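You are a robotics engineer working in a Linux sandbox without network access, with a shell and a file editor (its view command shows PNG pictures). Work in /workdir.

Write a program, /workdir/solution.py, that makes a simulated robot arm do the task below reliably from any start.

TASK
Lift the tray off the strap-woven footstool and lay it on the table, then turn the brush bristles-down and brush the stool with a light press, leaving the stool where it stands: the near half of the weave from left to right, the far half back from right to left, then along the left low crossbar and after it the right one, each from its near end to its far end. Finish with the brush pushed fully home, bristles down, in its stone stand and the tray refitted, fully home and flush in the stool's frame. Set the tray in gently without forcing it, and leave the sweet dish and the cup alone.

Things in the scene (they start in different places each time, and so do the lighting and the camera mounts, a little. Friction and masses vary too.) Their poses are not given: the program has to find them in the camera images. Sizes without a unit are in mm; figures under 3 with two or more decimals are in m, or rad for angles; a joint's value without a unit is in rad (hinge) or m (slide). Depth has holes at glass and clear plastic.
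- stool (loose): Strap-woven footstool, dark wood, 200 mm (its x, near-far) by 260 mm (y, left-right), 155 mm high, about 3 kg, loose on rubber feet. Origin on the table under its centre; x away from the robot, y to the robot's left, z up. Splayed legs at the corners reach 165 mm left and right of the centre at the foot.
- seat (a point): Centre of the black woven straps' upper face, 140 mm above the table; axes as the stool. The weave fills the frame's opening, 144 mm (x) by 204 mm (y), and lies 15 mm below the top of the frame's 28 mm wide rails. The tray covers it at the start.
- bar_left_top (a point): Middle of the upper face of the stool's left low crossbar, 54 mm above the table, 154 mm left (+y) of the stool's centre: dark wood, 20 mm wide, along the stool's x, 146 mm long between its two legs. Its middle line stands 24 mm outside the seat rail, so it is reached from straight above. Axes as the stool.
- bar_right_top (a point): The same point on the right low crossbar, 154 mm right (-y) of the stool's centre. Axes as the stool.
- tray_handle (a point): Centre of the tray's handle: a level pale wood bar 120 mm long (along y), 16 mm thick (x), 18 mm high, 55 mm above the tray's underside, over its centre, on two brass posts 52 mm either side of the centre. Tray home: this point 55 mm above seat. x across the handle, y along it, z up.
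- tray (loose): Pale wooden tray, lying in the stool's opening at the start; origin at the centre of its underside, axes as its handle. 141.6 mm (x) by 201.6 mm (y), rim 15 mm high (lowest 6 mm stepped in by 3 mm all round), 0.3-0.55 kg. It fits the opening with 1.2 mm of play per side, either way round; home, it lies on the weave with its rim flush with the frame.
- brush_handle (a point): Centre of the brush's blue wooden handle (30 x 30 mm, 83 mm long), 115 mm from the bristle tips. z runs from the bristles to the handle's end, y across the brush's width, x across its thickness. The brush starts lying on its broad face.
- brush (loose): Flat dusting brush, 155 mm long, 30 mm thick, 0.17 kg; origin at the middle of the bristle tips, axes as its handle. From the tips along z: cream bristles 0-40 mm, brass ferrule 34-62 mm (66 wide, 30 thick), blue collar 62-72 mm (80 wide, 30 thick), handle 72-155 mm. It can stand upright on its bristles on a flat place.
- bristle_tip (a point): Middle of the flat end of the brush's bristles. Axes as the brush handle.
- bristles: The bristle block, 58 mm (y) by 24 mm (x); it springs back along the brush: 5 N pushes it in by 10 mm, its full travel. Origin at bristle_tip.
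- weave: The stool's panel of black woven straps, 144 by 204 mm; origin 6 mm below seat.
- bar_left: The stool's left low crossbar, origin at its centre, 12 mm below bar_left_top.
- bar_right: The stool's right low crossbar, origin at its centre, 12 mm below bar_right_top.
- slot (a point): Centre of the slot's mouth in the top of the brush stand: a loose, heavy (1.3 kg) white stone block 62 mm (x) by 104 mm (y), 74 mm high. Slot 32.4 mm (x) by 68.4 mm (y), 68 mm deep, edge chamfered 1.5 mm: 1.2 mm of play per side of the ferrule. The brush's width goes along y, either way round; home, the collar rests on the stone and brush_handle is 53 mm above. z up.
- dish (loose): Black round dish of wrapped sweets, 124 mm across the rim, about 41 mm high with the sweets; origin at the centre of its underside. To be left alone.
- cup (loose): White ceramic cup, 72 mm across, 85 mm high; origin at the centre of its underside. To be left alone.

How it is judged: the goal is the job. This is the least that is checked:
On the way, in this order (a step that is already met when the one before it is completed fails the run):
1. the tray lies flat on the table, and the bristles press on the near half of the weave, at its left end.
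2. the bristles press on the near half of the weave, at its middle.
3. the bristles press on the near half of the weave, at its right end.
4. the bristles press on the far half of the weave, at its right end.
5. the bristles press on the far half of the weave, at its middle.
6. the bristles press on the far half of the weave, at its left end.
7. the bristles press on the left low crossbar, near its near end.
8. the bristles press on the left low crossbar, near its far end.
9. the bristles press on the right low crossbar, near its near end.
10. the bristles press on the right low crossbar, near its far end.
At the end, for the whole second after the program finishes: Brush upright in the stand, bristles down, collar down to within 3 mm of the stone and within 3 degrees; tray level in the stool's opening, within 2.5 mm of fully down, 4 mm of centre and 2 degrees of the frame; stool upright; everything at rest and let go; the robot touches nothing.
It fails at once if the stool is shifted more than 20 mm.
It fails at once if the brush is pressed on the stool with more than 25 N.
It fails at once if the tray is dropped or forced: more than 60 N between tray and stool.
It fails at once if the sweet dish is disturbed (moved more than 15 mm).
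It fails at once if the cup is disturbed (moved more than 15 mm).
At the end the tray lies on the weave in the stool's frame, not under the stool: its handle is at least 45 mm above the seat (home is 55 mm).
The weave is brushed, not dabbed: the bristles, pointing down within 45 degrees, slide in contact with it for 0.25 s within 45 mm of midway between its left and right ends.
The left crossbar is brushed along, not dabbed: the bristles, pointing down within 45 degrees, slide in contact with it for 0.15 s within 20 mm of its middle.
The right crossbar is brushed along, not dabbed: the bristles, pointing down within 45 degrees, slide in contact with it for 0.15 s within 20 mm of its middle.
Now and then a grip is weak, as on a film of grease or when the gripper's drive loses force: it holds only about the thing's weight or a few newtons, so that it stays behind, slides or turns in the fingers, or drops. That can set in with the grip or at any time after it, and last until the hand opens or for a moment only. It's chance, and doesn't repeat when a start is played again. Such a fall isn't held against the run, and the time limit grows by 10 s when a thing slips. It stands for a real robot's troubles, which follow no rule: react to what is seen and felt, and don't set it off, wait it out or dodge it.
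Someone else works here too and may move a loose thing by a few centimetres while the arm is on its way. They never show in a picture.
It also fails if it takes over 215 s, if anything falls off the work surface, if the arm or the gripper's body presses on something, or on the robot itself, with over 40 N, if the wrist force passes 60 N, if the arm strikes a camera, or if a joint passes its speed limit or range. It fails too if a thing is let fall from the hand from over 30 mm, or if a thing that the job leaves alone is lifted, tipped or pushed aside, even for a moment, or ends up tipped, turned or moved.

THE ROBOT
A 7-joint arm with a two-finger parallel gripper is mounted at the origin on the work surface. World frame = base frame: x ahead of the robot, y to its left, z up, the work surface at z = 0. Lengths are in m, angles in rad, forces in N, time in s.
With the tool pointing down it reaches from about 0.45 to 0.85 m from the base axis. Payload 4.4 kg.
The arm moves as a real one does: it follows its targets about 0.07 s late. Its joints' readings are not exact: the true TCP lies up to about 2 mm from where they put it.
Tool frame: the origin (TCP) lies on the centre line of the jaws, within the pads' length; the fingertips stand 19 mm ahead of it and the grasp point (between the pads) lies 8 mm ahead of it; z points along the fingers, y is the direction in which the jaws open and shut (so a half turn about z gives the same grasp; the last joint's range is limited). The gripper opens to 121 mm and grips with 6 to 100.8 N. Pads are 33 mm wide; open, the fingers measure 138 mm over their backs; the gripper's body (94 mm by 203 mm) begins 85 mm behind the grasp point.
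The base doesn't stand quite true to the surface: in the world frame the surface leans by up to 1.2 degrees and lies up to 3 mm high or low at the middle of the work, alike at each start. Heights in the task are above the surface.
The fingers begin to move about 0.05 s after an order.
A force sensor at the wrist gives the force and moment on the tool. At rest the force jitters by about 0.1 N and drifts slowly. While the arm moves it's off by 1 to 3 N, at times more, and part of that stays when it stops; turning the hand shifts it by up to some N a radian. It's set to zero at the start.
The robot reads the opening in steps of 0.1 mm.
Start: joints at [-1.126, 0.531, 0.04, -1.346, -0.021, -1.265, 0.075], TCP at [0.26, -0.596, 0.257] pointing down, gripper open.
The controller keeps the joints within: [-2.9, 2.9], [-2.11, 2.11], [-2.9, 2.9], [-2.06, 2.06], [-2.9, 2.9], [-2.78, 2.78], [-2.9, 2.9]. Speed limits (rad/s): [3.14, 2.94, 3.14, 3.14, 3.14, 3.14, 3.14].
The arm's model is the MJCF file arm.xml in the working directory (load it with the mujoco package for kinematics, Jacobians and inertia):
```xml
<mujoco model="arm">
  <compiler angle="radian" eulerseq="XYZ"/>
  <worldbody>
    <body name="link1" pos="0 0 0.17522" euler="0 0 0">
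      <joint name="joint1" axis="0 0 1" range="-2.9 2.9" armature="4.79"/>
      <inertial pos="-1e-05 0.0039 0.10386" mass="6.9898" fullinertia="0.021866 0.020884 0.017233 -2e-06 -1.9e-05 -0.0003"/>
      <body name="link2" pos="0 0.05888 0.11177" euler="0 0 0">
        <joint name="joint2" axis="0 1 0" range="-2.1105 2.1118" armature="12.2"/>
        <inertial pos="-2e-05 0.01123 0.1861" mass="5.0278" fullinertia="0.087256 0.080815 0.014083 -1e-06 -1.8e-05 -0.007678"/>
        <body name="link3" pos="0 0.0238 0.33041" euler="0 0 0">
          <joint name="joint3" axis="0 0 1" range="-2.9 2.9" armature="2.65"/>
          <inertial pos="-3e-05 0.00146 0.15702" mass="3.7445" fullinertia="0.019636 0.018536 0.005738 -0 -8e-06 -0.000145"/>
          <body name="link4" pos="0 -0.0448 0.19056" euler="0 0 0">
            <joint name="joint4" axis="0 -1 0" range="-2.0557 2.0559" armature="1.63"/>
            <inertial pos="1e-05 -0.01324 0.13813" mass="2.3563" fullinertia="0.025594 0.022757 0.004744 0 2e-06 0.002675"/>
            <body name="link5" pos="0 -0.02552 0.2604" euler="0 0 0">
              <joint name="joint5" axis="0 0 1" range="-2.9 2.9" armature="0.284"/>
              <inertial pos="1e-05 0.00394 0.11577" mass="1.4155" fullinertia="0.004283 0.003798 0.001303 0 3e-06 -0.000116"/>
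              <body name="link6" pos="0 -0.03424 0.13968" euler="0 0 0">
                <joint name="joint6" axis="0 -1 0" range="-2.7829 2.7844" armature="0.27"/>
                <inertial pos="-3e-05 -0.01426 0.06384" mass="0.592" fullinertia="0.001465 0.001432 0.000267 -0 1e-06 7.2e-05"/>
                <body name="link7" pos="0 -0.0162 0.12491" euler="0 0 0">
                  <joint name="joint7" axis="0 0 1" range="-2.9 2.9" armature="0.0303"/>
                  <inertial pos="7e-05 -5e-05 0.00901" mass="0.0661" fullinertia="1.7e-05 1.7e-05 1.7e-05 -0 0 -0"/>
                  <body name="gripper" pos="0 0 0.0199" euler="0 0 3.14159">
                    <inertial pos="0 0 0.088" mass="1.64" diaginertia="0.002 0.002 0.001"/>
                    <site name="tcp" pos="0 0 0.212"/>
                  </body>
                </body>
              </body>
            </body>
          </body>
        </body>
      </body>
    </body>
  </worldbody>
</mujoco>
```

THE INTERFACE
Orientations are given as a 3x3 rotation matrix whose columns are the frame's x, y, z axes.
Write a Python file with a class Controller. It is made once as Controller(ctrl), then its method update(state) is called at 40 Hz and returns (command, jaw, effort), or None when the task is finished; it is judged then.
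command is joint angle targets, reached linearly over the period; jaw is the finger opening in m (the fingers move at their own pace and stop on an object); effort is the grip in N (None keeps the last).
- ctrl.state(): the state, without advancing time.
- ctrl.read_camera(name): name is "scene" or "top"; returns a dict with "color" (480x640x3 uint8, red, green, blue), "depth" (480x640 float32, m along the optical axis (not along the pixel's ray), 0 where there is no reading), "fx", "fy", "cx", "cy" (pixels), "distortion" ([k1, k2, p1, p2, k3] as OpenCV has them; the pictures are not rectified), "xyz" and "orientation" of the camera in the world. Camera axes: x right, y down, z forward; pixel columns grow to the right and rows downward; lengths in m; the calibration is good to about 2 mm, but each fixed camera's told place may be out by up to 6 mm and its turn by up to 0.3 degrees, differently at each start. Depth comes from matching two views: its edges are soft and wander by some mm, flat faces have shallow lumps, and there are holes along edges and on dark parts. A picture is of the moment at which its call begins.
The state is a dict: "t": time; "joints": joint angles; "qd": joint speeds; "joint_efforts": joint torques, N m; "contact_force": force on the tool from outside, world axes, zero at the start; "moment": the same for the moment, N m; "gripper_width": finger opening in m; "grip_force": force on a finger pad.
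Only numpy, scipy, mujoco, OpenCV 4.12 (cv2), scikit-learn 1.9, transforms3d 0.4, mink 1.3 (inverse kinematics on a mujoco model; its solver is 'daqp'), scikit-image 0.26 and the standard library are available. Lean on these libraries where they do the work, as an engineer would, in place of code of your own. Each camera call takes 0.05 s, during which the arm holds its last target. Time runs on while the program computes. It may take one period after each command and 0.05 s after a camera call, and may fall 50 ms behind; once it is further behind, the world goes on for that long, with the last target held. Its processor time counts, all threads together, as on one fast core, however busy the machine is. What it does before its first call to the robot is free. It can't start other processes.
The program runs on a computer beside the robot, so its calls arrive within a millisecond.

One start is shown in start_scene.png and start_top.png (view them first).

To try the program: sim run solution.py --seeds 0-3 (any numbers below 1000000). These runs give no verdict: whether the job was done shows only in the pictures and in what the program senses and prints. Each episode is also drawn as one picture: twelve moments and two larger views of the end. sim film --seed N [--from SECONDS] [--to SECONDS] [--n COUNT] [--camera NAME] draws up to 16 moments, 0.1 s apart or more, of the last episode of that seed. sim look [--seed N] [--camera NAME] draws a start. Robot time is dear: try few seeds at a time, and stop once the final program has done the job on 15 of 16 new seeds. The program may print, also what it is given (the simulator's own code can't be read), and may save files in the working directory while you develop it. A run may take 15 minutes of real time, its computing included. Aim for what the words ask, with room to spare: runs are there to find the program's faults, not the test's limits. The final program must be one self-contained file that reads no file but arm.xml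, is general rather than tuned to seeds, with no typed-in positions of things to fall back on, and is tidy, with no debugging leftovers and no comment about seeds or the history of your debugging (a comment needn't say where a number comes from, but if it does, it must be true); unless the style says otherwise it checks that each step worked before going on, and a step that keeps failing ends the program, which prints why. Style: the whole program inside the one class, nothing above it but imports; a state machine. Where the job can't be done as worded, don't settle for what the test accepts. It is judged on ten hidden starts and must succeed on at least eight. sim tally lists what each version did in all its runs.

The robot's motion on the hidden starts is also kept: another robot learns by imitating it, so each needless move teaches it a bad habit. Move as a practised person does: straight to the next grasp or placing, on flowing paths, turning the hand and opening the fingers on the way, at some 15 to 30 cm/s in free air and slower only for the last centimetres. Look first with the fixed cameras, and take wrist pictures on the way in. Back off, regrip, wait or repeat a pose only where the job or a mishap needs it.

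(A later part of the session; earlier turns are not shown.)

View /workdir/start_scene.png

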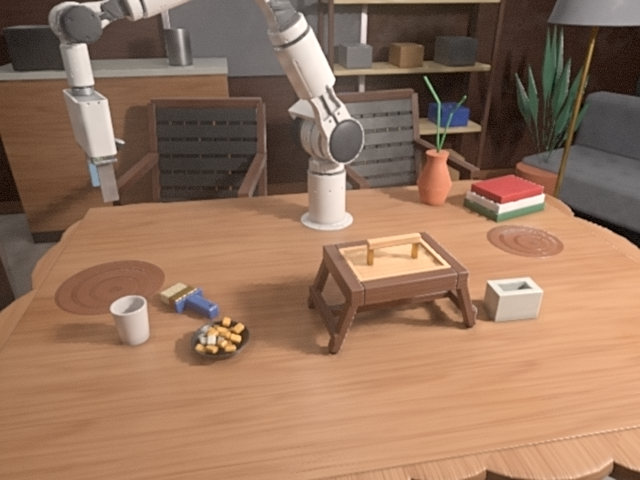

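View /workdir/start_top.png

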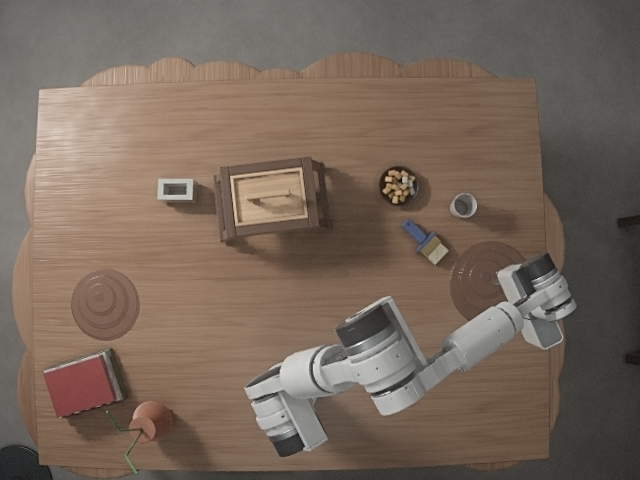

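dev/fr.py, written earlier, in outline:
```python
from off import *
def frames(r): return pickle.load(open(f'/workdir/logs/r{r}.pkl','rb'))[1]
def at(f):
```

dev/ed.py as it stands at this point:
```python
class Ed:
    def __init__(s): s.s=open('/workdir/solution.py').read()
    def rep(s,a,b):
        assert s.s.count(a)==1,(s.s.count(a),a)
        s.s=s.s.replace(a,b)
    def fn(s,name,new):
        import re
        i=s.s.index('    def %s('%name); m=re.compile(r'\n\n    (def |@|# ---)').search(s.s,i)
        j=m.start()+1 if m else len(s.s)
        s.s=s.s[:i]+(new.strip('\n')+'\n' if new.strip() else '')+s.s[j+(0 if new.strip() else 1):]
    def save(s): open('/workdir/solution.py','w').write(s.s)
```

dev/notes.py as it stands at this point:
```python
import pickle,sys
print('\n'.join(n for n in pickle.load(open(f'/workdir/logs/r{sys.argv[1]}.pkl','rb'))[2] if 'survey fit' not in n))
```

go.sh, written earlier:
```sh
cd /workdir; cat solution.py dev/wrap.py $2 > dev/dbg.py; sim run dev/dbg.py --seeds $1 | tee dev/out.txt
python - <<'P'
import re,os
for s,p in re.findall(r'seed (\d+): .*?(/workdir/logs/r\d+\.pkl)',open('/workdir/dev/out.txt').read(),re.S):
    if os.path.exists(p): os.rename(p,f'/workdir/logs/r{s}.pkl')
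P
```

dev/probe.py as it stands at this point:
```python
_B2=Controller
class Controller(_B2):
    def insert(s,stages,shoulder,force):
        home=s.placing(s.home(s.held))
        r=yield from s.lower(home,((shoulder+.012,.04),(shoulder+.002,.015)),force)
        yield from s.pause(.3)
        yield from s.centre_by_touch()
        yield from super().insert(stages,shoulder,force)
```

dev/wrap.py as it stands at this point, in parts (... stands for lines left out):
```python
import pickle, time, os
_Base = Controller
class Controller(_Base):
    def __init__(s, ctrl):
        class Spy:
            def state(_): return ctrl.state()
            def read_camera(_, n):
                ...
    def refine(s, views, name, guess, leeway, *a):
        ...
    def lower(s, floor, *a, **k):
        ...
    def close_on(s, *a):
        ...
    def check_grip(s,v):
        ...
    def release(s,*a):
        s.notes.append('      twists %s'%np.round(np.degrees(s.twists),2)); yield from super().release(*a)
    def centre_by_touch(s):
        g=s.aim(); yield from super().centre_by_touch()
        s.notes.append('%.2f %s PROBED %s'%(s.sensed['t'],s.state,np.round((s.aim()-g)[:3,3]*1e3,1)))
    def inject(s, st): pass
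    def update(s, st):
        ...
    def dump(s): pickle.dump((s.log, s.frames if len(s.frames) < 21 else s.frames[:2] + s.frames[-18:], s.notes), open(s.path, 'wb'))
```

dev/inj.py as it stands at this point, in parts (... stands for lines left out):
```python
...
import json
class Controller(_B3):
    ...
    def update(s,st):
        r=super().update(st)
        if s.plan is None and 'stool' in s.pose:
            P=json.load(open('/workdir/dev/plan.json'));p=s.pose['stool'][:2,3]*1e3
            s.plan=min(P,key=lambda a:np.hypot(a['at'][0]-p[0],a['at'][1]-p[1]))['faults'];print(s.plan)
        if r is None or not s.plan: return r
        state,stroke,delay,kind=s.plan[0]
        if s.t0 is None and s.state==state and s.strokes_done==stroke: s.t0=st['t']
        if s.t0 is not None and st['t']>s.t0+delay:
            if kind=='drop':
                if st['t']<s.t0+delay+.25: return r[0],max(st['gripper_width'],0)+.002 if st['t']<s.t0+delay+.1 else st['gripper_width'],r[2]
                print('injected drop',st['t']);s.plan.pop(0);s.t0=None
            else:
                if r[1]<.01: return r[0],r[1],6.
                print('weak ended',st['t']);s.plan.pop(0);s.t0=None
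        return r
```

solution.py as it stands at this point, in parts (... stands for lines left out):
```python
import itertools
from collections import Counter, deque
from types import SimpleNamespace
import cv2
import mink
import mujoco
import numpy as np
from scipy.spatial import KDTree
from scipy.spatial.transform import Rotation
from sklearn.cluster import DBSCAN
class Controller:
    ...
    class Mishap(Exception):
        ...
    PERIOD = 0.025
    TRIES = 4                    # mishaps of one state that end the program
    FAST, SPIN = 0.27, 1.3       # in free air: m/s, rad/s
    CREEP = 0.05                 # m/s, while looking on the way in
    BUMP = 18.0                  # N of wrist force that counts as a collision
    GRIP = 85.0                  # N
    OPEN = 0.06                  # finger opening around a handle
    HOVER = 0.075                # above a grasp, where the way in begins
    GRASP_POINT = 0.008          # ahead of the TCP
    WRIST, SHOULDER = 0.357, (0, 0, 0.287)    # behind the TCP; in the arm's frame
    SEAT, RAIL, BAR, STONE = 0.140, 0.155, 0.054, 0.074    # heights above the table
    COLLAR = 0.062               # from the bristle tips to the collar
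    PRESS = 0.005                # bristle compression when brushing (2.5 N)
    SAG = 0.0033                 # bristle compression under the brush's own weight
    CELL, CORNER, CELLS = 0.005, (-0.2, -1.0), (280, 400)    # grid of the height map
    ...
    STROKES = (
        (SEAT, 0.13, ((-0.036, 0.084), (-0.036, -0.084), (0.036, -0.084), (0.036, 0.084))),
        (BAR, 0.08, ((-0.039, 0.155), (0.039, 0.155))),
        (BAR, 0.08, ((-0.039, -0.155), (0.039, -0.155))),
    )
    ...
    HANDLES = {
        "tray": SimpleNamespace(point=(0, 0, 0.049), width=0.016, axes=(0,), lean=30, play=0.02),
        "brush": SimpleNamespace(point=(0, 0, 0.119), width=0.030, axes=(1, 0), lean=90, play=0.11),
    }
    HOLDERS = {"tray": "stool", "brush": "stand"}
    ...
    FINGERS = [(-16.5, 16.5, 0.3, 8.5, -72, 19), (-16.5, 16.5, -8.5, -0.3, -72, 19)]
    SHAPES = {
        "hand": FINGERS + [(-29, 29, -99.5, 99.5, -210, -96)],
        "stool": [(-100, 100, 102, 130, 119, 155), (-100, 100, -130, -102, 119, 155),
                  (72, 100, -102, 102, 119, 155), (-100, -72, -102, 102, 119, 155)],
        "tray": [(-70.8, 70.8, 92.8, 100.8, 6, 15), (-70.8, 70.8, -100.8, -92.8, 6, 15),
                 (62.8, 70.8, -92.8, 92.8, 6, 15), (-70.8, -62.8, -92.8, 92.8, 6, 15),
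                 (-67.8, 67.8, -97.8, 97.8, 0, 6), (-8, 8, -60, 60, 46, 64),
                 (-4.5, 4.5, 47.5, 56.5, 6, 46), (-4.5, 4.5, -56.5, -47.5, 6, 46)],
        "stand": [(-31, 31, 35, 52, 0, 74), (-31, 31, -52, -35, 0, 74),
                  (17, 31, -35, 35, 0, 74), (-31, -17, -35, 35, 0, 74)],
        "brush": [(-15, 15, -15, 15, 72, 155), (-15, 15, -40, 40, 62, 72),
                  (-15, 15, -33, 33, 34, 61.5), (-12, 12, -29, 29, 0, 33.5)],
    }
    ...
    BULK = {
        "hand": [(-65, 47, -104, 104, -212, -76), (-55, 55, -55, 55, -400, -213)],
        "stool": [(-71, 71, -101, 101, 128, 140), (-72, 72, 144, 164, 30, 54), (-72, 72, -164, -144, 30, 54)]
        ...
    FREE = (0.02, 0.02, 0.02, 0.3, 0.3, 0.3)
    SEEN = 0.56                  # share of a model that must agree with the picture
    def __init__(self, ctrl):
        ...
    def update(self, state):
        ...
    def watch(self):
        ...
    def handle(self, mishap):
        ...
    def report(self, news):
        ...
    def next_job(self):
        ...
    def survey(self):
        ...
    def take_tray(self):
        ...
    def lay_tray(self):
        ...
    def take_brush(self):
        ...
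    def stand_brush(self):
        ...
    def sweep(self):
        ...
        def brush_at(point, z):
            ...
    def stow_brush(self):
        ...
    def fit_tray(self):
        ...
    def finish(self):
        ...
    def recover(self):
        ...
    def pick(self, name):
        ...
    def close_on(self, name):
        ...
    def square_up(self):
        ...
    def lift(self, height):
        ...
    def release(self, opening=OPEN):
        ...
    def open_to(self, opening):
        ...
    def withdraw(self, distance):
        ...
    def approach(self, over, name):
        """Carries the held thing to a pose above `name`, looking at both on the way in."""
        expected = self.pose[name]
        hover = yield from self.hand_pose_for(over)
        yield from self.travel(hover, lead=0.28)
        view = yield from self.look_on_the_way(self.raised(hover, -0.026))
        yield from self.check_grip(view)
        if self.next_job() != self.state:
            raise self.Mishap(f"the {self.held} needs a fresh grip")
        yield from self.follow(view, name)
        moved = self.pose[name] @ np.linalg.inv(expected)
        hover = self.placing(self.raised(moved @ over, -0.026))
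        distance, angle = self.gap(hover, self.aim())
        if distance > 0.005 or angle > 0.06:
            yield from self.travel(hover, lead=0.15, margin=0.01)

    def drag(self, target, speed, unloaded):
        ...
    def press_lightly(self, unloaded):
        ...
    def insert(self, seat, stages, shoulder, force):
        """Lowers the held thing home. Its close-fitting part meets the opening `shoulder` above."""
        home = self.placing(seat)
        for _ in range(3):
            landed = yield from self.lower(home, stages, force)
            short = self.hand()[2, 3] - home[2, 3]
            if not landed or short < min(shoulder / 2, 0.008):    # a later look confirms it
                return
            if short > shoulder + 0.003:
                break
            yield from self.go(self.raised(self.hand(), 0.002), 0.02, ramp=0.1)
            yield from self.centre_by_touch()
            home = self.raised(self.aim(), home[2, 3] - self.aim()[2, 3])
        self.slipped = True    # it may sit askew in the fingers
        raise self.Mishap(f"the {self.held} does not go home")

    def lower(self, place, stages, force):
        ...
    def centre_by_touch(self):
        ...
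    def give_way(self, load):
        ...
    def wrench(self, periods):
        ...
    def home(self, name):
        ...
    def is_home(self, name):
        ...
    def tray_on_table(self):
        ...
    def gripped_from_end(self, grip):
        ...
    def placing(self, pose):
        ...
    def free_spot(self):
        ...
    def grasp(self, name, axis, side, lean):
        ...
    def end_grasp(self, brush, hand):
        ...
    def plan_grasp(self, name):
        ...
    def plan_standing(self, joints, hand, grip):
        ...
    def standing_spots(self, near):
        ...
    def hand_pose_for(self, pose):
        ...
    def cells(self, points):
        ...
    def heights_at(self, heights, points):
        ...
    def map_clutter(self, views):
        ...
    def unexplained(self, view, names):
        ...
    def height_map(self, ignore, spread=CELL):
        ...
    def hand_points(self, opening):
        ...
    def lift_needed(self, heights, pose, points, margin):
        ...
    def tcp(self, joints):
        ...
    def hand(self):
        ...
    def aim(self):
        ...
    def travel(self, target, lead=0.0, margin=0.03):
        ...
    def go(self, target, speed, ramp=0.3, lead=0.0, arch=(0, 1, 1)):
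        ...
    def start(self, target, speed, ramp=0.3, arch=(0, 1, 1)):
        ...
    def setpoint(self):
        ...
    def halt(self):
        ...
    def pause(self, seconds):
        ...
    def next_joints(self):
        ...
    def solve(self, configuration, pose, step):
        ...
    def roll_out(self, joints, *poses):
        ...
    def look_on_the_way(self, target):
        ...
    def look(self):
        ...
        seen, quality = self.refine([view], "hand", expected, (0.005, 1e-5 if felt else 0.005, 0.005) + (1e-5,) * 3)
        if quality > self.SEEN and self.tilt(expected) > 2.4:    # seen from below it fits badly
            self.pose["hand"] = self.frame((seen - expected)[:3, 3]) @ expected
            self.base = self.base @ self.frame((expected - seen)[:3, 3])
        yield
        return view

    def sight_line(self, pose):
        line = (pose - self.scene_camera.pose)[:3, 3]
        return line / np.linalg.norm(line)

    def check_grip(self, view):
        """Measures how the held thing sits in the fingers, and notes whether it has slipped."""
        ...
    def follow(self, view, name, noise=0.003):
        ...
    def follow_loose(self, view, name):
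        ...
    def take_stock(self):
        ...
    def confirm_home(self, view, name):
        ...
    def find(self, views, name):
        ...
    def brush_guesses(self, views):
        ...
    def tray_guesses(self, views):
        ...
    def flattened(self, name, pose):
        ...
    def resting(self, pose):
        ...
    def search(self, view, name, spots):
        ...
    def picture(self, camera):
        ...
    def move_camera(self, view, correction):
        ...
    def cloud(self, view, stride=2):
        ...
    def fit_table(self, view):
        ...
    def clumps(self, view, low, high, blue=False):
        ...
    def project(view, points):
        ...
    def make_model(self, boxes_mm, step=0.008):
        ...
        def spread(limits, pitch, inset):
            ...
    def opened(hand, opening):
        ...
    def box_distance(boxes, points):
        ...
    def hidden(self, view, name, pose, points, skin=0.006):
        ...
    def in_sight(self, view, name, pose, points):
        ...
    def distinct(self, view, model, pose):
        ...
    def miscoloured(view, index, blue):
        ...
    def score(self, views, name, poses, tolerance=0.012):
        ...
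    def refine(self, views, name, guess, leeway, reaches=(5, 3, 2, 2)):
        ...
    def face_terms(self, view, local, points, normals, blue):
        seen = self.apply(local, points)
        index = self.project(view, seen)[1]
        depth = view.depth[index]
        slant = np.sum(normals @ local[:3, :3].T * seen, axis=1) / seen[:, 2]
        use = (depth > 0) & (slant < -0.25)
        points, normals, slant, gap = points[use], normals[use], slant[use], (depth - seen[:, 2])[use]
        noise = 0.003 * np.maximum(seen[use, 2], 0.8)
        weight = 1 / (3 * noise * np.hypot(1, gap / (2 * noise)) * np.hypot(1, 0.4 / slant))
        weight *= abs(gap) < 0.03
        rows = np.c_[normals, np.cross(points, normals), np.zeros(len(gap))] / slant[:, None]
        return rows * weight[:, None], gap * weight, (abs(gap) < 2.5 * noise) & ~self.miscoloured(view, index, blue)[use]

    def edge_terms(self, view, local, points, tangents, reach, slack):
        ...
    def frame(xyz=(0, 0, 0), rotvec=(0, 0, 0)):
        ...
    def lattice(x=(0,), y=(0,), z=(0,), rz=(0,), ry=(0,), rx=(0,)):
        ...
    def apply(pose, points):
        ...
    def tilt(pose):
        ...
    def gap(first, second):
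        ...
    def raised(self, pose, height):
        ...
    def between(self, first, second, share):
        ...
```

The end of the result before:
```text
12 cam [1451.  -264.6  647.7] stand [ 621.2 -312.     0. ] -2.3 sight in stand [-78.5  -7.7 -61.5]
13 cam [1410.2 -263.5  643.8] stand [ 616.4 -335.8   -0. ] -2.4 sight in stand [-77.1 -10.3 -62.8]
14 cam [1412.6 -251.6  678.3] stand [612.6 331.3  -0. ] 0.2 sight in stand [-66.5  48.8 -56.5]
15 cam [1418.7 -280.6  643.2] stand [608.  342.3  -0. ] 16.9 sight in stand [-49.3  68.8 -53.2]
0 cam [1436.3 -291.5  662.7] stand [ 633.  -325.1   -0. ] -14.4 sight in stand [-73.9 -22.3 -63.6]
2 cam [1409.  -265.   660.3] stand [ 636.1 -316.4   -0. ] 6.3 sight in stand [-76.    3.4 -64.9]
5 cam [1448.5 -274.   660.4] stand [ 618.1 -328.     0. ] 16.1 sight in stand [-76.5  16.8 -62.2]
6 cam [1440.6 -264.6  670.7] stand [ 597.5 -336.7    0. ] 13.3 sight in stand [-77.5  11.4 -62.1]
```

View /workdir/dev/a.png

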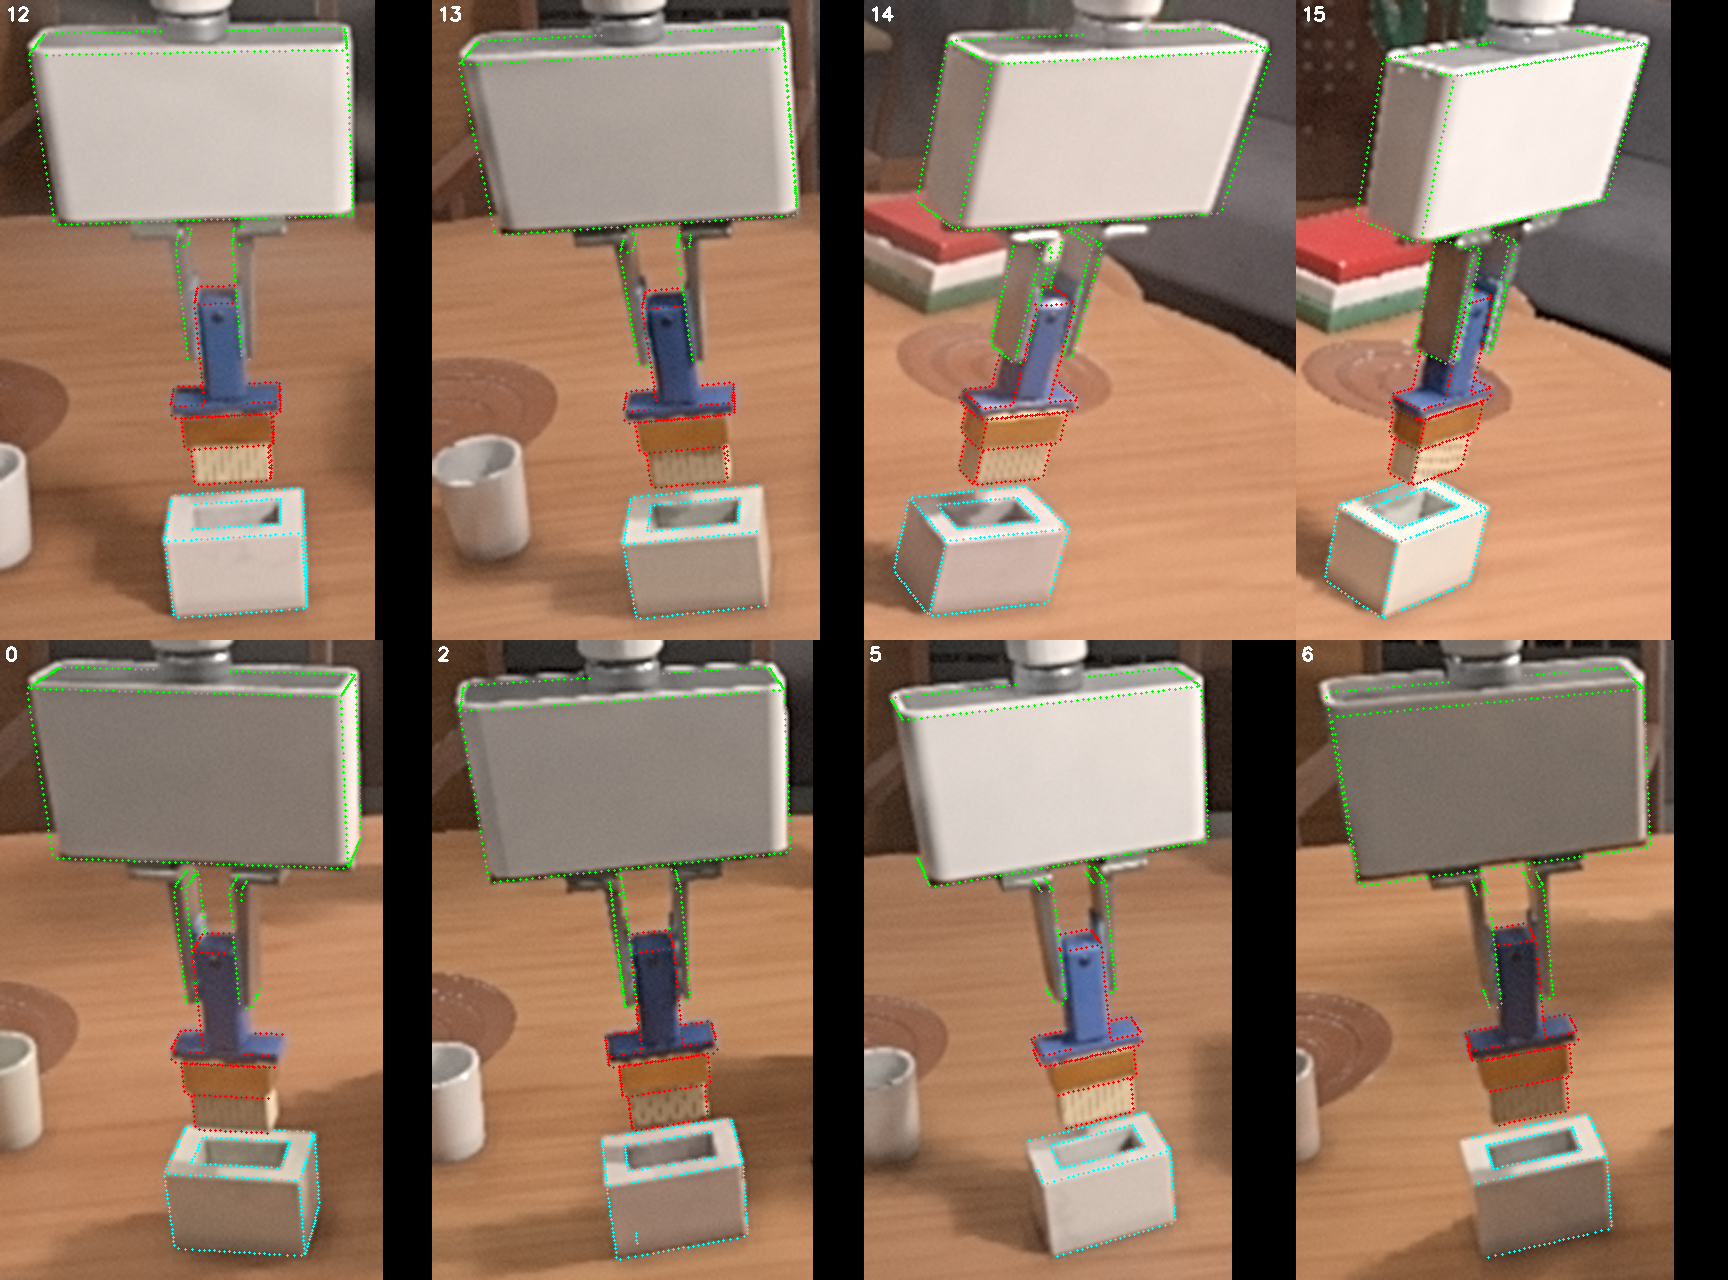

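```bash
cd /workdir/dev && cat > o18.py <<'E'
from fr import *
import re
for r in (1,2,4,5,6,12,13,14,15):
    L,F,N=pickle.load(open(f'/workdir/logs/r{r}.pkl','rb'))
    f=[f for f in F if f['n']=='scene' and f['state']=='stow_brush'][0]
    if r==4: continue
    V=at(f);base0=V.base.copy();grip0=V.grip.copy();tcp=V.tcp(f['st']['joints'])
    view=run(V.look());run(V.check_grip(view));run(V.follow(view,'stand'));S=V.pose['stand'];Si=np.linalg.inv(S)
    low=[n for n in N if 'stow_brush LOWER' in n];t1=float(low[0].split()[0])
    rel=lambda s,b,g:(Si@np.linalg.inv(b)@V.tcp(s['joints'])@g)[:3,3]*1e3
    s1=min(L,key=lambda s:abs(s['t']-t1))
    believed=np.linalg.inv(base0)@tcp@grip0
    seen=V.refine([view],'brush',V.pose['brush'],(.005,)*3+(1e-5,)*3)[0]
    shift=(seen-believed)[:3,3];u=V.sight_line(seen@V.frame((0,0,.05)))
    out={'now':(V.base,V.grip),'felt':(base0,grip0),'brush':(base0@V.frame(-shift),grip0)}
    for k,sig in (('z',(1,1,.001,1)),('mix',(1.8,1.8,1,3.5))):
        w=np.array(sig,float)**-2;s=-(w[:3]*shift)@u/((w[:3]*u)@u+w[3]);out[k]=(base0@V.frame(-(shift+s*u)),grip0)
    jam=float(low[0].split()[-1].strip(']'))>15
    print(r,low[0],'u',u@S[:3,:3]*10)
    print('    ',*['%s %s'%(k,rel(s1,*v)-(0,0,40 if jam else 12)) for k,v in out.items()])
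    pr=[n for n in N if 'stow_brush PROBED' in n]
    if pr:
        t2=float(pr[0].split()[0]);Q=[s for s in L if t1+.4<s['t']<t2];R=(V.base@S)[:3,:3]
        M=np.array([s['moment'] for s in Q])@R;M-=np.median(M[:6],0);on=np.abs(M[:,:2]).max(1)>.15
        for i in np.nonzero(on[1:]&~on[:-1])[0]: print('       wall at',rel(Q[i],V.base,V.grip)[:2],'M',M[i+3]*100)
E
OMP_NUM_THREADS=1 python o18.py
```

```text
1 39.93 stow_brush LOWER False off floor [ 0.   0.  31.8] u [-7.4  4.9 -4.5]
     now [ 1.5 -0.1  1.2] felt [ 2.7 -1.   5.2] brush [0.8 0.6 0.7] z [ 8.2 -4.3  5.2] mix [ 4.6 -1.9  3. ]
       wall at [2.9 0. ] M [-3.  69.5  4.8]
       wall at [ 1.2 -0.4] M [ -2.  -45.8   1. ]
       wall at [-2.  -0.2] M [ -7.4 -67.1  -2.1]
       wall at [ 1.6 -5.4] M [66.1  8.9 -0.9]
       wall at [1.6 4.4] M [-61.7   5.5  -0.9]
2 40.58 stow_brush LOWER True off floor [ 0.1 -0.1 -0.3] u [-8.4  0.4 -5.4]
     now [-1.3 -0.  -3.8] felt [ 2.6 -0.3 -0. ] brush [-1.6  0.2 -4.6] z [ 5.4 -0.1 -0. ] mix [ 3.4 -0.  -1.3]
5 39.55 stow_brush LOWER True off floor [-0.  -0.3  0.8] u [-8.4  1.9 -5.2]
     now [-0.7 -0.1 -1.5] felt [ 0.6 -0.3  1.2] brush [-1.1  2.6 -1.8] z [3.7 1.5 1.2] mix [2.  1.9 0.1]
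6 52.34 stow_brush LOWER False off floor [ 0.   0.  -4.3] u [-8.5  1.2 -5.2]
     now [-2.5 -0.  -1.4] felt [ 0.2  0.4 -0.2] brush [-1.5 -1.3 -0.8] z [-0.4 -1.5 -0.2] mix [-0.5 -1.5 -0.2]
12 40.22 stow_brush LOWER True off floor [ 0.1 -0.2 25.4] u [-8.6 -0.8 -5.1]
     now [-0.5 -0.2 -2.6] felt [ 5.6 -1.9 -0.3] brush [-0.   0.3 -2.4] z [ 3.4  0.6 -0.3] mix [ 3.7  0.7 -0.2]
       wall at [ 1.2 -0.4] M [-4.9 41.7  4.8]
       wall at [-4.4 -0.1] M [ -0.5 -47.7   0.3]
       wall at [-0.6 -5.1] M [ 91.5 -13.5   1.4]
       wall at [-0.9 -0.6] M [-85.   10.2  -0.5]
Traceback (most recent call last):
  File "/workdir/dev/o18.py", line 18, in <module>
    jam=float(low[0].split()[-1].strip(']'))>15
        ~~~~~^^^^^^^^^^^^^^^^^^^^^^^^^^^^^^^
ValueError: could not convert string to float: ''
```

```bash
cd /workdir/dev && sed -i "s/jam=float(low\[0\].split()\[-1\].strip('\]'))>15/jam=float(low[0].replace(']','').split()[-1])>15/; s/for r in (1,2,4,5,6,12,13,14,15)/for r in (12,13,14,15)/; s/V=at(f);base0/V=at(f);V.grip_weight=3;base0/" o18.py && OMP_NUM_THREADS=1 python o18.py; sed -i "s/for r in (12,13,14,15)/for r in (1,2,5,6)/" o18.py; OMP_NUM_THREADS=1 python o18.py
```

```text
12 40.22 stow_brush LOWER True off floor [ 0.1 -0.2 25.4] u [-8.6 -0.8 -5.1]
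     now [ 0.1 -0.2 -2.6] felt [ 5.6 -1.9 -0.3] brush [ 0.   0.3 -2.4] z [ 3.5  0.6 -0.3] mix [ 3.8  0.6 -0.2]
       wall at [ 1.8 -0.4] M [-4.9 41.7  4.8]
       wall at [-3.8 -0.1] M [ -0.5 -47.7   0.3]
       wall at [-0.  -5.1] M [ 91.5 -13.5   1.4]
       wall at [-0.3 -0.6] M [-85.   10.2  -0.5]
13 42.68 stow_brush LOWER True off floor [ 0.1  0.2 25. ] u [-8.5 -1.1 -5.2]
     now [ 0.1  0.1 -3. ] felt [ 5.7 -0.2  0.2] brush [ 0.7  0.9 -1.7] z [3.8 1.3 0.2] mix [4.  1.4 0.3]
       wall at [0.1 0.3] M [ 6.9 65.4 -5.5]
       wall at [2.8 0.5] M [  1.3 -51.7   0.2]
       wall at [ 6.6 -6.2] M [70.3 -7.1  0. ]
       wall at [6.5 3. ] M [-65.3   3.3   0.4]
14 39.71 stow_brush LOWER True off floor [ 0.1  0.  24.7] u [-7.1  5.3 -4.6]
     now [ 0.1  0.1 -3.3] felt [ 3.  -2.2 -1.2] brush [ 0.1  0.4 -1.9] z [ 1.2 -0.5 -1.2] mix [ 2.  -1.  -0.7]
       wall at [2.4 1. ] M [ 5.3 56.2  4.8]
       wall at [-4.2 -0.1] M [ -3.2 -53.9  -0.6]
       wall at [-3.6 -4.7] M [72.3  3.6  0.3]
       wall at [-3.5 -0.4] M [-69.5  -5.1   0.3]
15 41.03 stow_brush LOWER True off floor [ 0.2 -0.   0.1] u [-5.2  7.4 -4.3]
     now [ 0.2 -0.1  0.1] felt [-0.3 -1.7  0.2] brush [-0.4  1.8 -0.9] z [ 1.  -0.2  0.2] mix [ 0.9 -0.1  0.1]
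1 39.93 stow_brush LOWER False off floor [ 0.   0.  31.8] u [-7.4  4.9 -4.5]
     now [ 0.1 -0.1  1.4] felt [ 2.7 -1.   5.2] brush [0.5 0.7 0.6] z [ 8.1 -4.3  5.2] mix [ 4.5 -1.9  3. ]
       wall at [1.6 0. ] M [-3.  69.5  4.8]
       wall at [-0.2 -0.4] M [ -2.  -45.8   1. ]
       wall at [-3.3 -0.2] M [ -7.4 -67.1  -2.1]
       wall at [ 0.3 -5.4] M [66.1  8.9 -0.9]
       wall at [0.3 4.4] M [-61.7   5.5  -0.9]
2 40.58 stow_brush LOWER True off floor [ 0.1 -0.1 -0.3] u [-8.4  0.4 -5.4]
     now [-0.3 -0.  -1.5] felt [ 2.6 -0.3 -0. ] brush [-1.5  0.1 -3.7] z [ 4.2 -0.1 -0. ] mix [ 2.8 -0.1 -0.9]
5 39.55 stow_brush LOWER True off floor [-0.  -0.3  0.8] u [-8.4  1.9 -5.2]
     now [-0.8 -0.1 -0.8] felt [ 0.6 -0.3  1.2] brush [-1.   2.6 -1.7] z [3.6 1.5 1.2] mix [2.  1.9 0.2]
6 52.34 stow_brush LOWER False off floor [ 0.   0.  -4.3] u [-8.5  1.2 -5.2]
     now [ 0.   0.  -4.3] felt [ 0.2  0.4 -0.2] brush [-1.3 -1.4 -0.8] z [-0.3 -1.5 -0.2] mix [-0.4 -1.5 -0.2]
```

```bash
cd /workdir/dev && python - <<'E'
from ed import Ed
e=Ed()
e.rep("""        expected = self.pose[name]
        hover = yield from self.hand_pose_for(over)""","""        expected, base = self.pose[name], self.base
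        hover = yield from self.hand_pose_for(over)""")
e.rep("""needs a fresh grip")
        yield from self.follow(view, name)
""","""needs a fresh grip")
        if name == "stand":
            self.sight_brush(view, base)
        yield from self.follow(view, name)
""")
e.rep("""    def sight_line(self, pose):""",'''    def sight_brush(self, view, earlier_base):
        """Ties the arm's frame to the held brush, for aiming it at the slot.

        Across the line of sight the picture decides. Along it, the lumpy depth is weighed
        against where the joints put the brush, going by the frame as tied earlier.
        """
        seen = self.refine([view], "brush", self.pose["brush"], (0.005,) * 3 + (1e-5,) * 3)[0]
        shift = (seen - np.linalg.inv(earlier_base) @ self.base @ self.pose["brush"])[:3, 3]
        sight = self.sight_line(seen)
        joints_trust, depth_trust = np.array((0.0022, 0.0022, 0.0013)) ** -2, 0.0022 ** -2
        range_error = (joints_trust * shift) @ sight / ((joints_trust * sight) @ sight + depth_trust)
        self.base = earlier_base @ self.frame(range_error * sight - shift)

    def sight_line(self, pose):''')
e.rep("""        home = self.placing(seat)
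        for _ in range(3):""","""        home, unloaded = self.placing(seat), self.wrench(8)
        for _ in range(3):""")
e.rep("yield from self.centre_by_touch()","yield from self.centre_by_touch(unloaded)")
e.fn("centre_by_touch",'''
    def centre_by_touch(self, unloaded):
        """Feels for the opening's four walls, moves to the middle and turns square to them.

        A touch shows in the wrist's moment well before it is strong enough to shift the stand.
        """
        levers = []
        for axis, unit in enumerate(np.eye(3)[:2]):
            middle, walls = self.aim(), []
            for side in (1, -1):
                way = side * self.goal[:3, axis]
                self.start(middle @ self.frame(side * 0.011 * unit), 0.009, ramp=0.1)
                while self.legs and (self.wrench(1) - unloaded)[3:] @ np.cross((0, 0, 1), way) < 0.2:
                    yield
                self.halt()
                walls.append((np.linalg.inv(middle) @ self.hand())[axis, 3])
                yield from self.pause(0.1)
                load = self.wrench(3) - unloaded
                levers.append(load[5] / max(-load[:3] @ way, 1.0))
                back = walls[0] - 0.005 if side > 0 else np.mean(walls)
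                yield from self.go(middle @ self.frame(back * unit), 0.03, ramp=0.1)
        # A thing that is askew meets the walls with its corners, which twists the wrist.
        corner = self.models[self.held].boxes[:, 1].max()
        turn = 0.0009 * np.clip(np.mean(levers) / corner, -1, 1) / corner
        yield from self.go(self.aim() @ self.frame(rotvec=turn * self.aim()[2, :3]), 0.03, ramp=0.15)
''')
e.rep("""        return rows * weight[:, None], gap * weight, (abs(gap) < 2.5 * noise) & ~self.miscoloured(view, index, blue)[use]
""","""        agree = (abs(gap) < 2.5 * noise) & ~self.miscoloured(view, index, blue)[use]
        return rows * weight[:, None], gap * weight, agree
""")
e.save()
s=open('wrap.py').read()
s=s.replace("def centre_by_touch(s):\n        g=s.aim(); yield from super().centre_by_touch()","def centre_by_touch(s,u):\n        g=s.aim(); yield from super().centre_by_touch(u)")
s=s.replace("    def inject(","    def sight_brush(s,v,b):\n        o=s.base; super().sight_brush(v,b); s.notes.append('%.2f stow_brush SIGHT %s'%(s.sensed['t'],np.round((o-s.base)[:3,3]*1e3,1)))\n    def inject(")
open('wrap.py','w').write(s)
E
cat > probe.py <<'E'
_B2=Controller
class Controller(_B2):
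    # dev only: aims wrongly on purpose, to exercise the touch search
    def insert(s,seat,*a,**k):
        bad=s.frame((.003,-.002,0),(0,0,.02 if s.held=='brush' else .006)) if not s.mishaps[s.state] else np.eye(4)
        yield from super().insert(seat@bad,*a,**k)
E
bash go.sh 13,14 dev/probe.py || true; for n in 13 14; do python notes.py $n | grep "LOWER\|PROBED\|SIGHT"; done
```

```text
seed 13: ran (62.2 s, 0.17 s of it while the program computed)
  peaks (forces smoothed over 0.04 s; joint_speed as a share of its limit): {'wrist_N': 10.56, 'joint_speed': 0.53}; upsets: ['brush was moved 32 mm at 0.9 s']
  printed:
    /workdir/logs/r6736107.pkl
    60.9 s, finish: the job is done
seed 14: ran (60.59 s, 0.39 s of it while the program computed)
  peaks (forces smoothed over 0.04 s; joint_speed as a share of its limit): {'wrist_N': 11.78, 'joint_speed': 0.52}
  printed:
    /workdir/logs/r7661094.pkl
    59.2 s, finish: the job is done
seed 13 drawn, picture: /workdir/pics/film_33_13.png
seed 14 drawn, picture: /workdir/pics/film_33_14.png
2 run
8.72 lay_tray LOWER True off floor [ 0.3 -0.3 -0.5]
40.48 stow_brush SIGHT [3.  0.4 2.5]
41.83 stow_brush LOWER True off floor [-0.  -0.1 27.8]
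45.38 stow_brush PROBED [-3.3  1.6 -0. ]
46.88 stow_brush LOWER True off floor [ 0.1 -0.  -0.1]
54.62 fit_tray LOWER True off floor [ 0.   0.1 10.2]
58.55 fit_tray PROBED [-2.6  2.1  0. ]
59.50 fit_tray LOWER True off floor [0.1 0.  0.3]
8.77 lay_tray LOWER True off floor [ 0.3  0.3 -1. ]
38.09 stow_brush SIGHT [ 0.8 -0.3  1.8]
39.49 stow_brush LOWER True off floor [ 0.1  0.  27.2]
43.49 stow_brush PROBED [-3.2  1.8 -0. ]
44.99 stow_brush LOWER True off floor [ 0.3 -0.2 -0.8]
52.57 fit_tray LOWER True off floor [-0.   0.1 10.2]
56.92 fit_tray PROBED [-3.1  1.   0. ]
57.87 fit_tray LOWER True off floor [0.  0.  0.2]
```

```bash
cd /workdir/dev && sed -i "s/if s.plan is None and 'stool' in s.pose:/if s.plan is None and s.state!='survey':/" inj.py && cat > plan.json <<'E'
[{"at":[561,-19],"faults":[["sweep",0,1.5,"drop"],["stow_brush",3,1.0,"drop"]]},
 {"at":[549,43],"faults":[["sweep",0,4.0,"weak"],["sweep",1,1.2,"drop"]]},
 {"at":[539,47.5],"faults":[["lay_tray",0,1.6,"drop"],["fit_tray",3,0.4,"drop"]]}]
E
bash go.sh 7-9 dev/inj.py
```

```text
seed 7: ran (74.83 s, 1.02 s of it while the program computed)
  peaks (forces smoothed over 0.04 s; joint_speed as a share of its limit): {'wrist_N': 12.14, 'joint_speed': 0.48}
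  printed:
    /workdir/logs/r2138889.pkl
    [['sweep', 0, 4.0, 'weak'], ['sweep', 1, 1.2, 'drop']]
    22.9 s, sweep: the grip on the brush has gone weak
    22.9 s, sweep: the grip is too weak to brush with
    weak ended 25.3167
    33.8 s, sweep: the grip on the brush has gone weak
    33.9 s, sweep: the brush needs a fresh grip
    injected drop 33.9417
    34.1 s, recover: the brush slipped out of the fingers
    38.1 s, take_brush: the brush's handle cannot be reached
    45.0 s, stand_brush: the brush has moved in the fingers
    73.5 s, finish: the job is done
seed 8: ran (60.03 s, 2.08 s of it while the program computed)
  peaks (forces smoothed over 0.04 s; joint_speed as a share of its limit): {'wrist_N': 9.33, 'joint_speed': 0.54}; upsets: ['brush was moved 16 mm at 12.8 s']
  printed:
    /workdir/logs/r6304960.pkl
    [['lay_tray', 0, 1.6, 'drop'], ['fit_tray', 3, 0.4, 'drop']]
    7.8 s, lay_tray: the grip on the tray has gone weak
    injected drop 7.9
    8.0 s, lay_tray: the tray slipped out of the fingers
    47.3 s, fit_tray: the grip on the tray has gone weak
    injected drop 47.45
    47.6 s, fit_tray: the tray slipped out of the fingers
    58.6 s, finish: the job is done
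seed 9: ran (67.75 s, 0.6 s of it while the program computed)
  peaks (forces smoothed over 0.04 s; joint_speed as a share of its limit): {'wrist_N': 11.14, 'joint_speed': 0.52}; upsets: ['brush was moved 22 mm at 11.6 s']
  printed:
    /workdir/logs/r4025773.pkl
    [['sweep', 0, 1.5, 'drop'], ['stow_brush', 3, 1.0, 'drop']]
    20.5 s, sweep: the grip on the brush has gone weak
    injected drop 20.6417
    20.8 s, sweep: the brush slipped out of the fingers
    47.0 s, stow_brush: the grip on the brush has gone weak
    injected drop 47.125
    47.2 s, stow_brush: the brush slipped out of the fingers
    66.5 s, finish: the job is done
seed 7 drawn, picture: /workdir/pics/film_36_7.png
seed 8 drawn, picture: /workdir/pics/film_36_8.png
seed 9 drawn, picture: /workdir/pics/film_36_9.png
3 run
```

View /workdir/pics/film_36_7.png

View /workdir/pics/film_36_9.png

```bash
cd /workdir/dev; for n in 7 8 9; do echo "## $n"; python notes.py $n | grep "=====\|LOWER\|PROBED\|SIGHT\|CLOSED\| grip "; done
```

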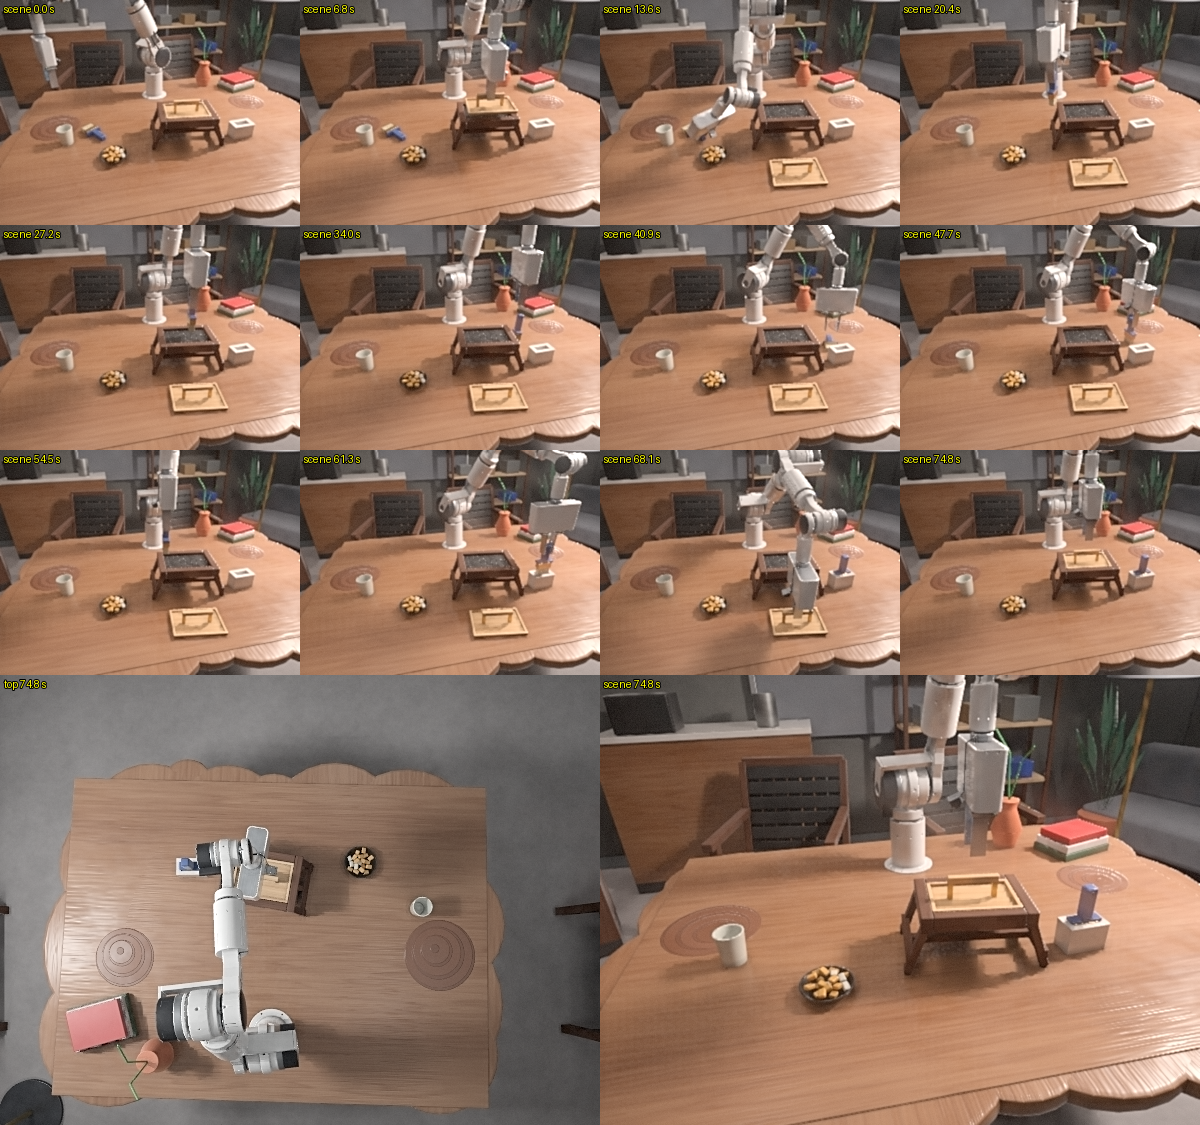

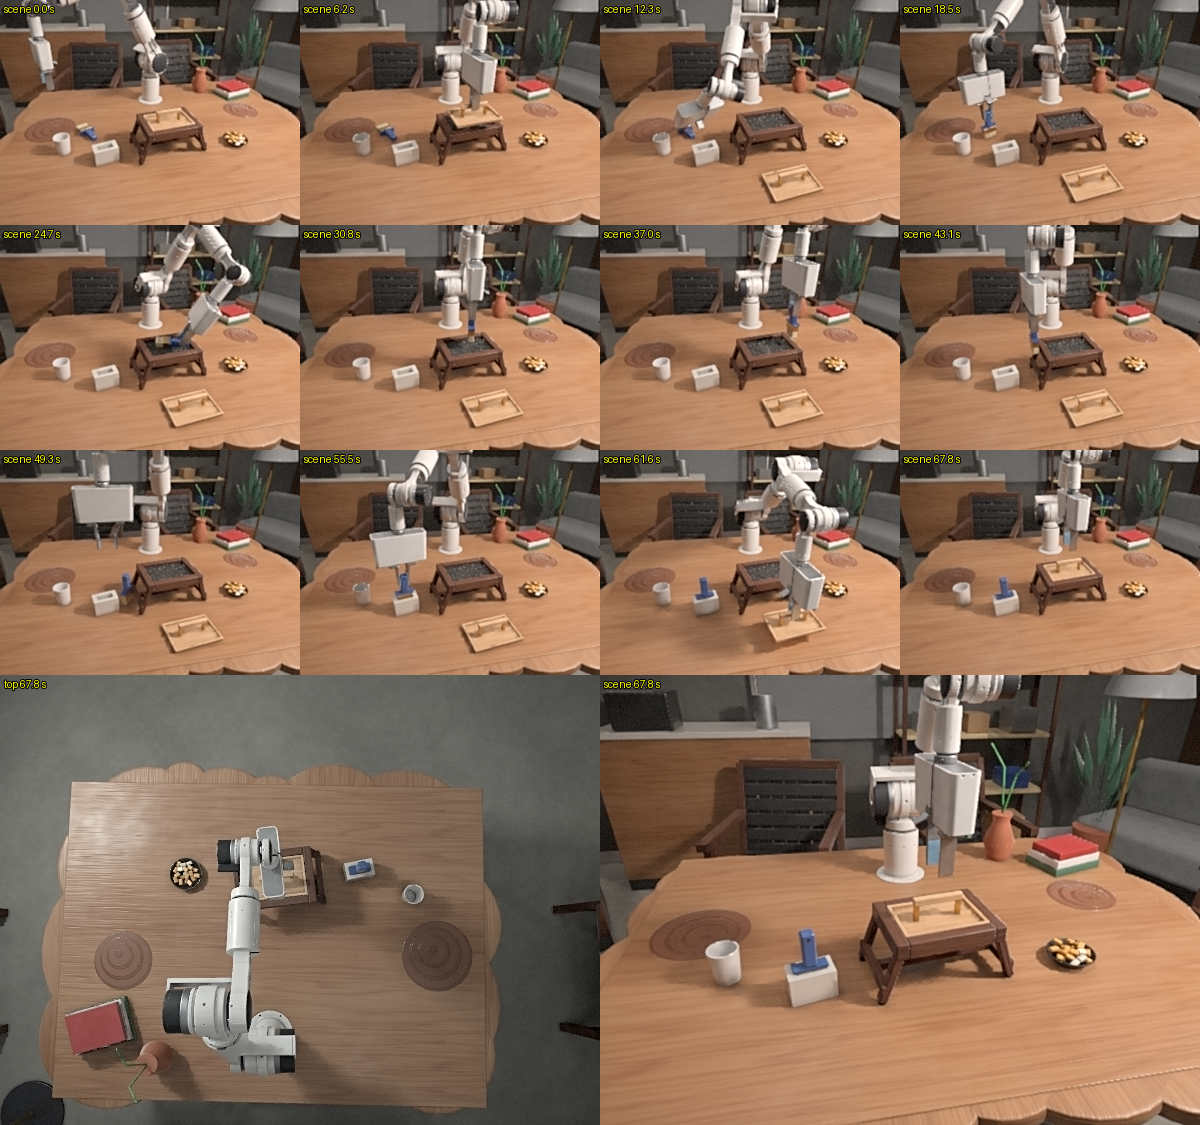

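```text
## 7
0.00 ===== survey
0.74 ===== take_tray
5.77 take_tray CLOSED w=15.7 shift [-1.5  0.2  0. ]
6.27 ===== lay_tray
      grip [ 0.8 -0.  58. ] tilt 180.0
9.12 lay_tray LOWER True off floor [ 0.3 -0.5 -0.6]
9.74 ===== take_brush
13.89 take_brush CLOSED w=29.6 shift [0. 0. 0.]
14.19 ===== stand_brush
      grip [89.9  0.  98.8] tilt 130.0
18.47 stand_brush CLOSED w=29.8 shift [0. 0. 0.]
18.89 ===== sweep
      grip [ -0.    0.  129.3] tilt 180.0
22.94 ===== recover
      grip [-1.000e-01  0.000e+00  1.292e+02] tilt 180.0
23.77 ===== stand_brush
      grip [  0.    0.  129.1] tilt 180.0
26.39 stand_brush CLOSED w=29.8 shift [0. 0. 0.]
26.82 ===== sweep
      grip [  0.7   0.  127.2] tilt 180.0
      grip [1.000e-01 0.000e+00 1.327e+02] tilt 180.0
33.92 ===== recover
35.82 ===== take_brush
38.14 ===== recover
39.55 ===== take_brush
42.17 take_brush CLOSED w=29.8 shift [0. 0. 0.]
42.48 ===== stand_brush
      grip [109.4   0.   42.9] tilt 103.7
47.95 stand_brush CLOSED w=29.8 shift [0. 0. 0.]
48.38 ===== sweep
      grip [ -1.1  -0.  129. ] tilt 180.0
      grip [ -1.2  -0.  129.2] tilt 180.0
58.33 ===== stow_brush
      grip [ -1.2  -0.  129.1] tilt 180.0
60.77 stow_brush SIGHT [ 1.5 -0.4  0.9]
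63.48 stow_brush LOWER True off floor [ 0.1  0.  -1.9]
64.08 ===== take_tray
67.90 take_tray CLOSED w=15.7 shift [-1.   0.1  0. ]
68.40 ===== fit_tray
      grip [ 1.3  0.  56.9] tilt 180.0
72.12 fit_tray LOWER True off floor [ 0.  -0.  -0.7]
72.40 ===== finish
## 8
0.00 ===== survey
0.62 ===== take_tray
5.58 take_tray CLOSED w=15.7 shift [-1.5 -0.2  0. ]
6.05 ===== lay_tray
8.03 ===== recover
10.35 ===== take_brush
15.10 take_brush CLOSED w=29.8 shift [0. 0. 0.]
15.40 ===== stand_brush
      grip [103.1   0.   73.4] tilt 120.0
19.88 stand_brush CLOSED w=29.8 shift [0. 0. 0.]
20.30 ===== sweep
      grip [  0.5   0.  128.7] tilt 180.0
      grip [  1.1   0.  128.5] tilt 180.0
      grip [  1.1   0.  128.7] tilt 180.0
37.33 ===== stow_brush
      grip [  1.    0.  128.7] tilt 180.0
39.67 stow_brush SIGHT [ 0.7 -1.9  2.6]
42.23 stow_brush LOWER True off floor [ 0.1  0.  -0.2]
42.83 ===== take_tray
46.33 take_tray CLOSED w=15.7 shift [-1.  -0.1  0. ]
46.80 ===== fit_tray
47.58 ===== recover
50.02 ===== take_tray
53.08 take_tray CLOSED w=15.7 shift [ 1.   0.1 -0. ]
53.58 ===== fit_tray
      grip [-8.3 -0.  57.5] tilt 170.0
57.25 fit_tray LOWER True off floor [ 0.  -0.  -0.2]
57.52 ===== finish
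## 9
0.00 ===== survey
0.39 ===== take_tray
5.22 take_tray CLOSED w=15.7 shift [-2.5 -0.4  0. ]
5.69 ===== lay_tray
      grip [-0.2 -0.  59.8] tilt 180.0
8.57 lay_tray LOWER True off floor [ 0.2  0.4 -1.4]
9.19 ===== take_brush
13.97 take_brush CLOSED w=29.6 shift [0. 0. 0.]
14.27 ===== stand_brush
      grip [93.3  0.  99. ] tilt 130.0
18.47 stand_brush CLOSED w=29.8 shift [0. 0. 0.]
18.89 ===== sweep
20.77 ===== recover
22.48 ===== take_brush
25.35 take_brush CLOSED w=29.8 shift [0. 0. 0.]
25.65 ===== stand_brush
      grip [105.6   0.   74.8] tilt 120.0
30.07 stand_brush CLOSED w=29.8 shift [0. 0. 0.]
30.50 ===== sweep
      grip [  0.2   0.  126.9] tilt 180.0
      grip [  0.3   0.  126. ] tilt 180.0
      grip [  0.2   0.  126.3] tilt 180.0
45.88 ===== stow_brush
47.25 ===== recover
48.98 ===== take_brush
51.92 take_brush CLOSED w=29.8 shift [0. 0. 0.]
52.23 ===== stow_brush
      grip [  0.9  -0.  126. ] tilt 180.0
53.67 stow_brush SIGHT [1.3 0.4 1. ]
56.33 stow_brush LOWER True off floor [ 0.1 -0.3 -0.8]
56.92 ===== take_tray
60.88 take_tray CLOSED w=15.7 shift [-1.5 -0.2  0. ]
61.38 ===== fit_tray
      grip [ 0.8 -0.  57.7] tilt 180.0
65.08 fit_tray LOWER True off floor [ 0.   0.  -0.2]
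65.35 ===== finish
```

```bash
cd /workdir && python -m pyflakes solution.py 2>&1 | head; awk 'length>120{print FNR": "length}' solution.py; python - <<'E'
import re
s=open('/workdir/solution.py').read()
for n in set(re.findall(r'def (\w+)',s))|set(re.findall(r'^    ([A-Z_]+)\b',s,re.M))|set(re.findall(r'self\.(\w+)',s)):
    if len(re.findall(r'\b%s\b'%n,s))<2: print('unused',n)
E
sim run solution.py --seeds 100-103
```

```text
unused __init__
seed 100: ran (53.8 s, 0.47 s of it while the program computed)
  peaks (forces smoothed over 0.04 s; joint_speed as a share of its limit): {'wrist_N': 8.41, 'joint_speed': 0.47}
  printed:
    5.7 s, take_tray: the grip on the tray has gone weak
    52.5 s, finish: the job is done
seed 101: ran (51.92 s, 0.32 s of it while the program computed)
  peaks (forces smoothed over 0.04 s; joint_speed as a share of its limit): {'wrist_N': 10.82, 'joint_speed': 0.47}
  printed:
    50.6 s, finish: the job is done
seed 102: ran (56.7 s, 0.33 s of it while the program computed)
  peaks (forces smoothed over 0.04 s; joint_speed as a share of its limit): {'wrist_N': 11.15, 'joint_speed': 0.48}; upsets: ['brush was moved 26 mm at 1.2 s']
  printed:
    55.4 s, finish: the job is done
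seed 103: ran (55.63 s, 0.36 s of it while the program computed)
  peaks (forces smoothed over 0.04 s; joint_speed as a share of its limit): {'wrist_N': 12.07, 'joint_speed': 0.5}; upsets: ['brush was moved 18 mm at 1.1 s']
  printed:
    54.3 s, finish: the job is done
seed 100 drawn, picture: /workdir/pics/film_40_100.png
seed 101 drawn, picture: /workdir/pics/film_40_101.png
seed 102 drawn, picture: /workdir/pics/film_40_102.png
seed 103 drawn, picture: /workdir/pics/film_40_103.png
4 run
```

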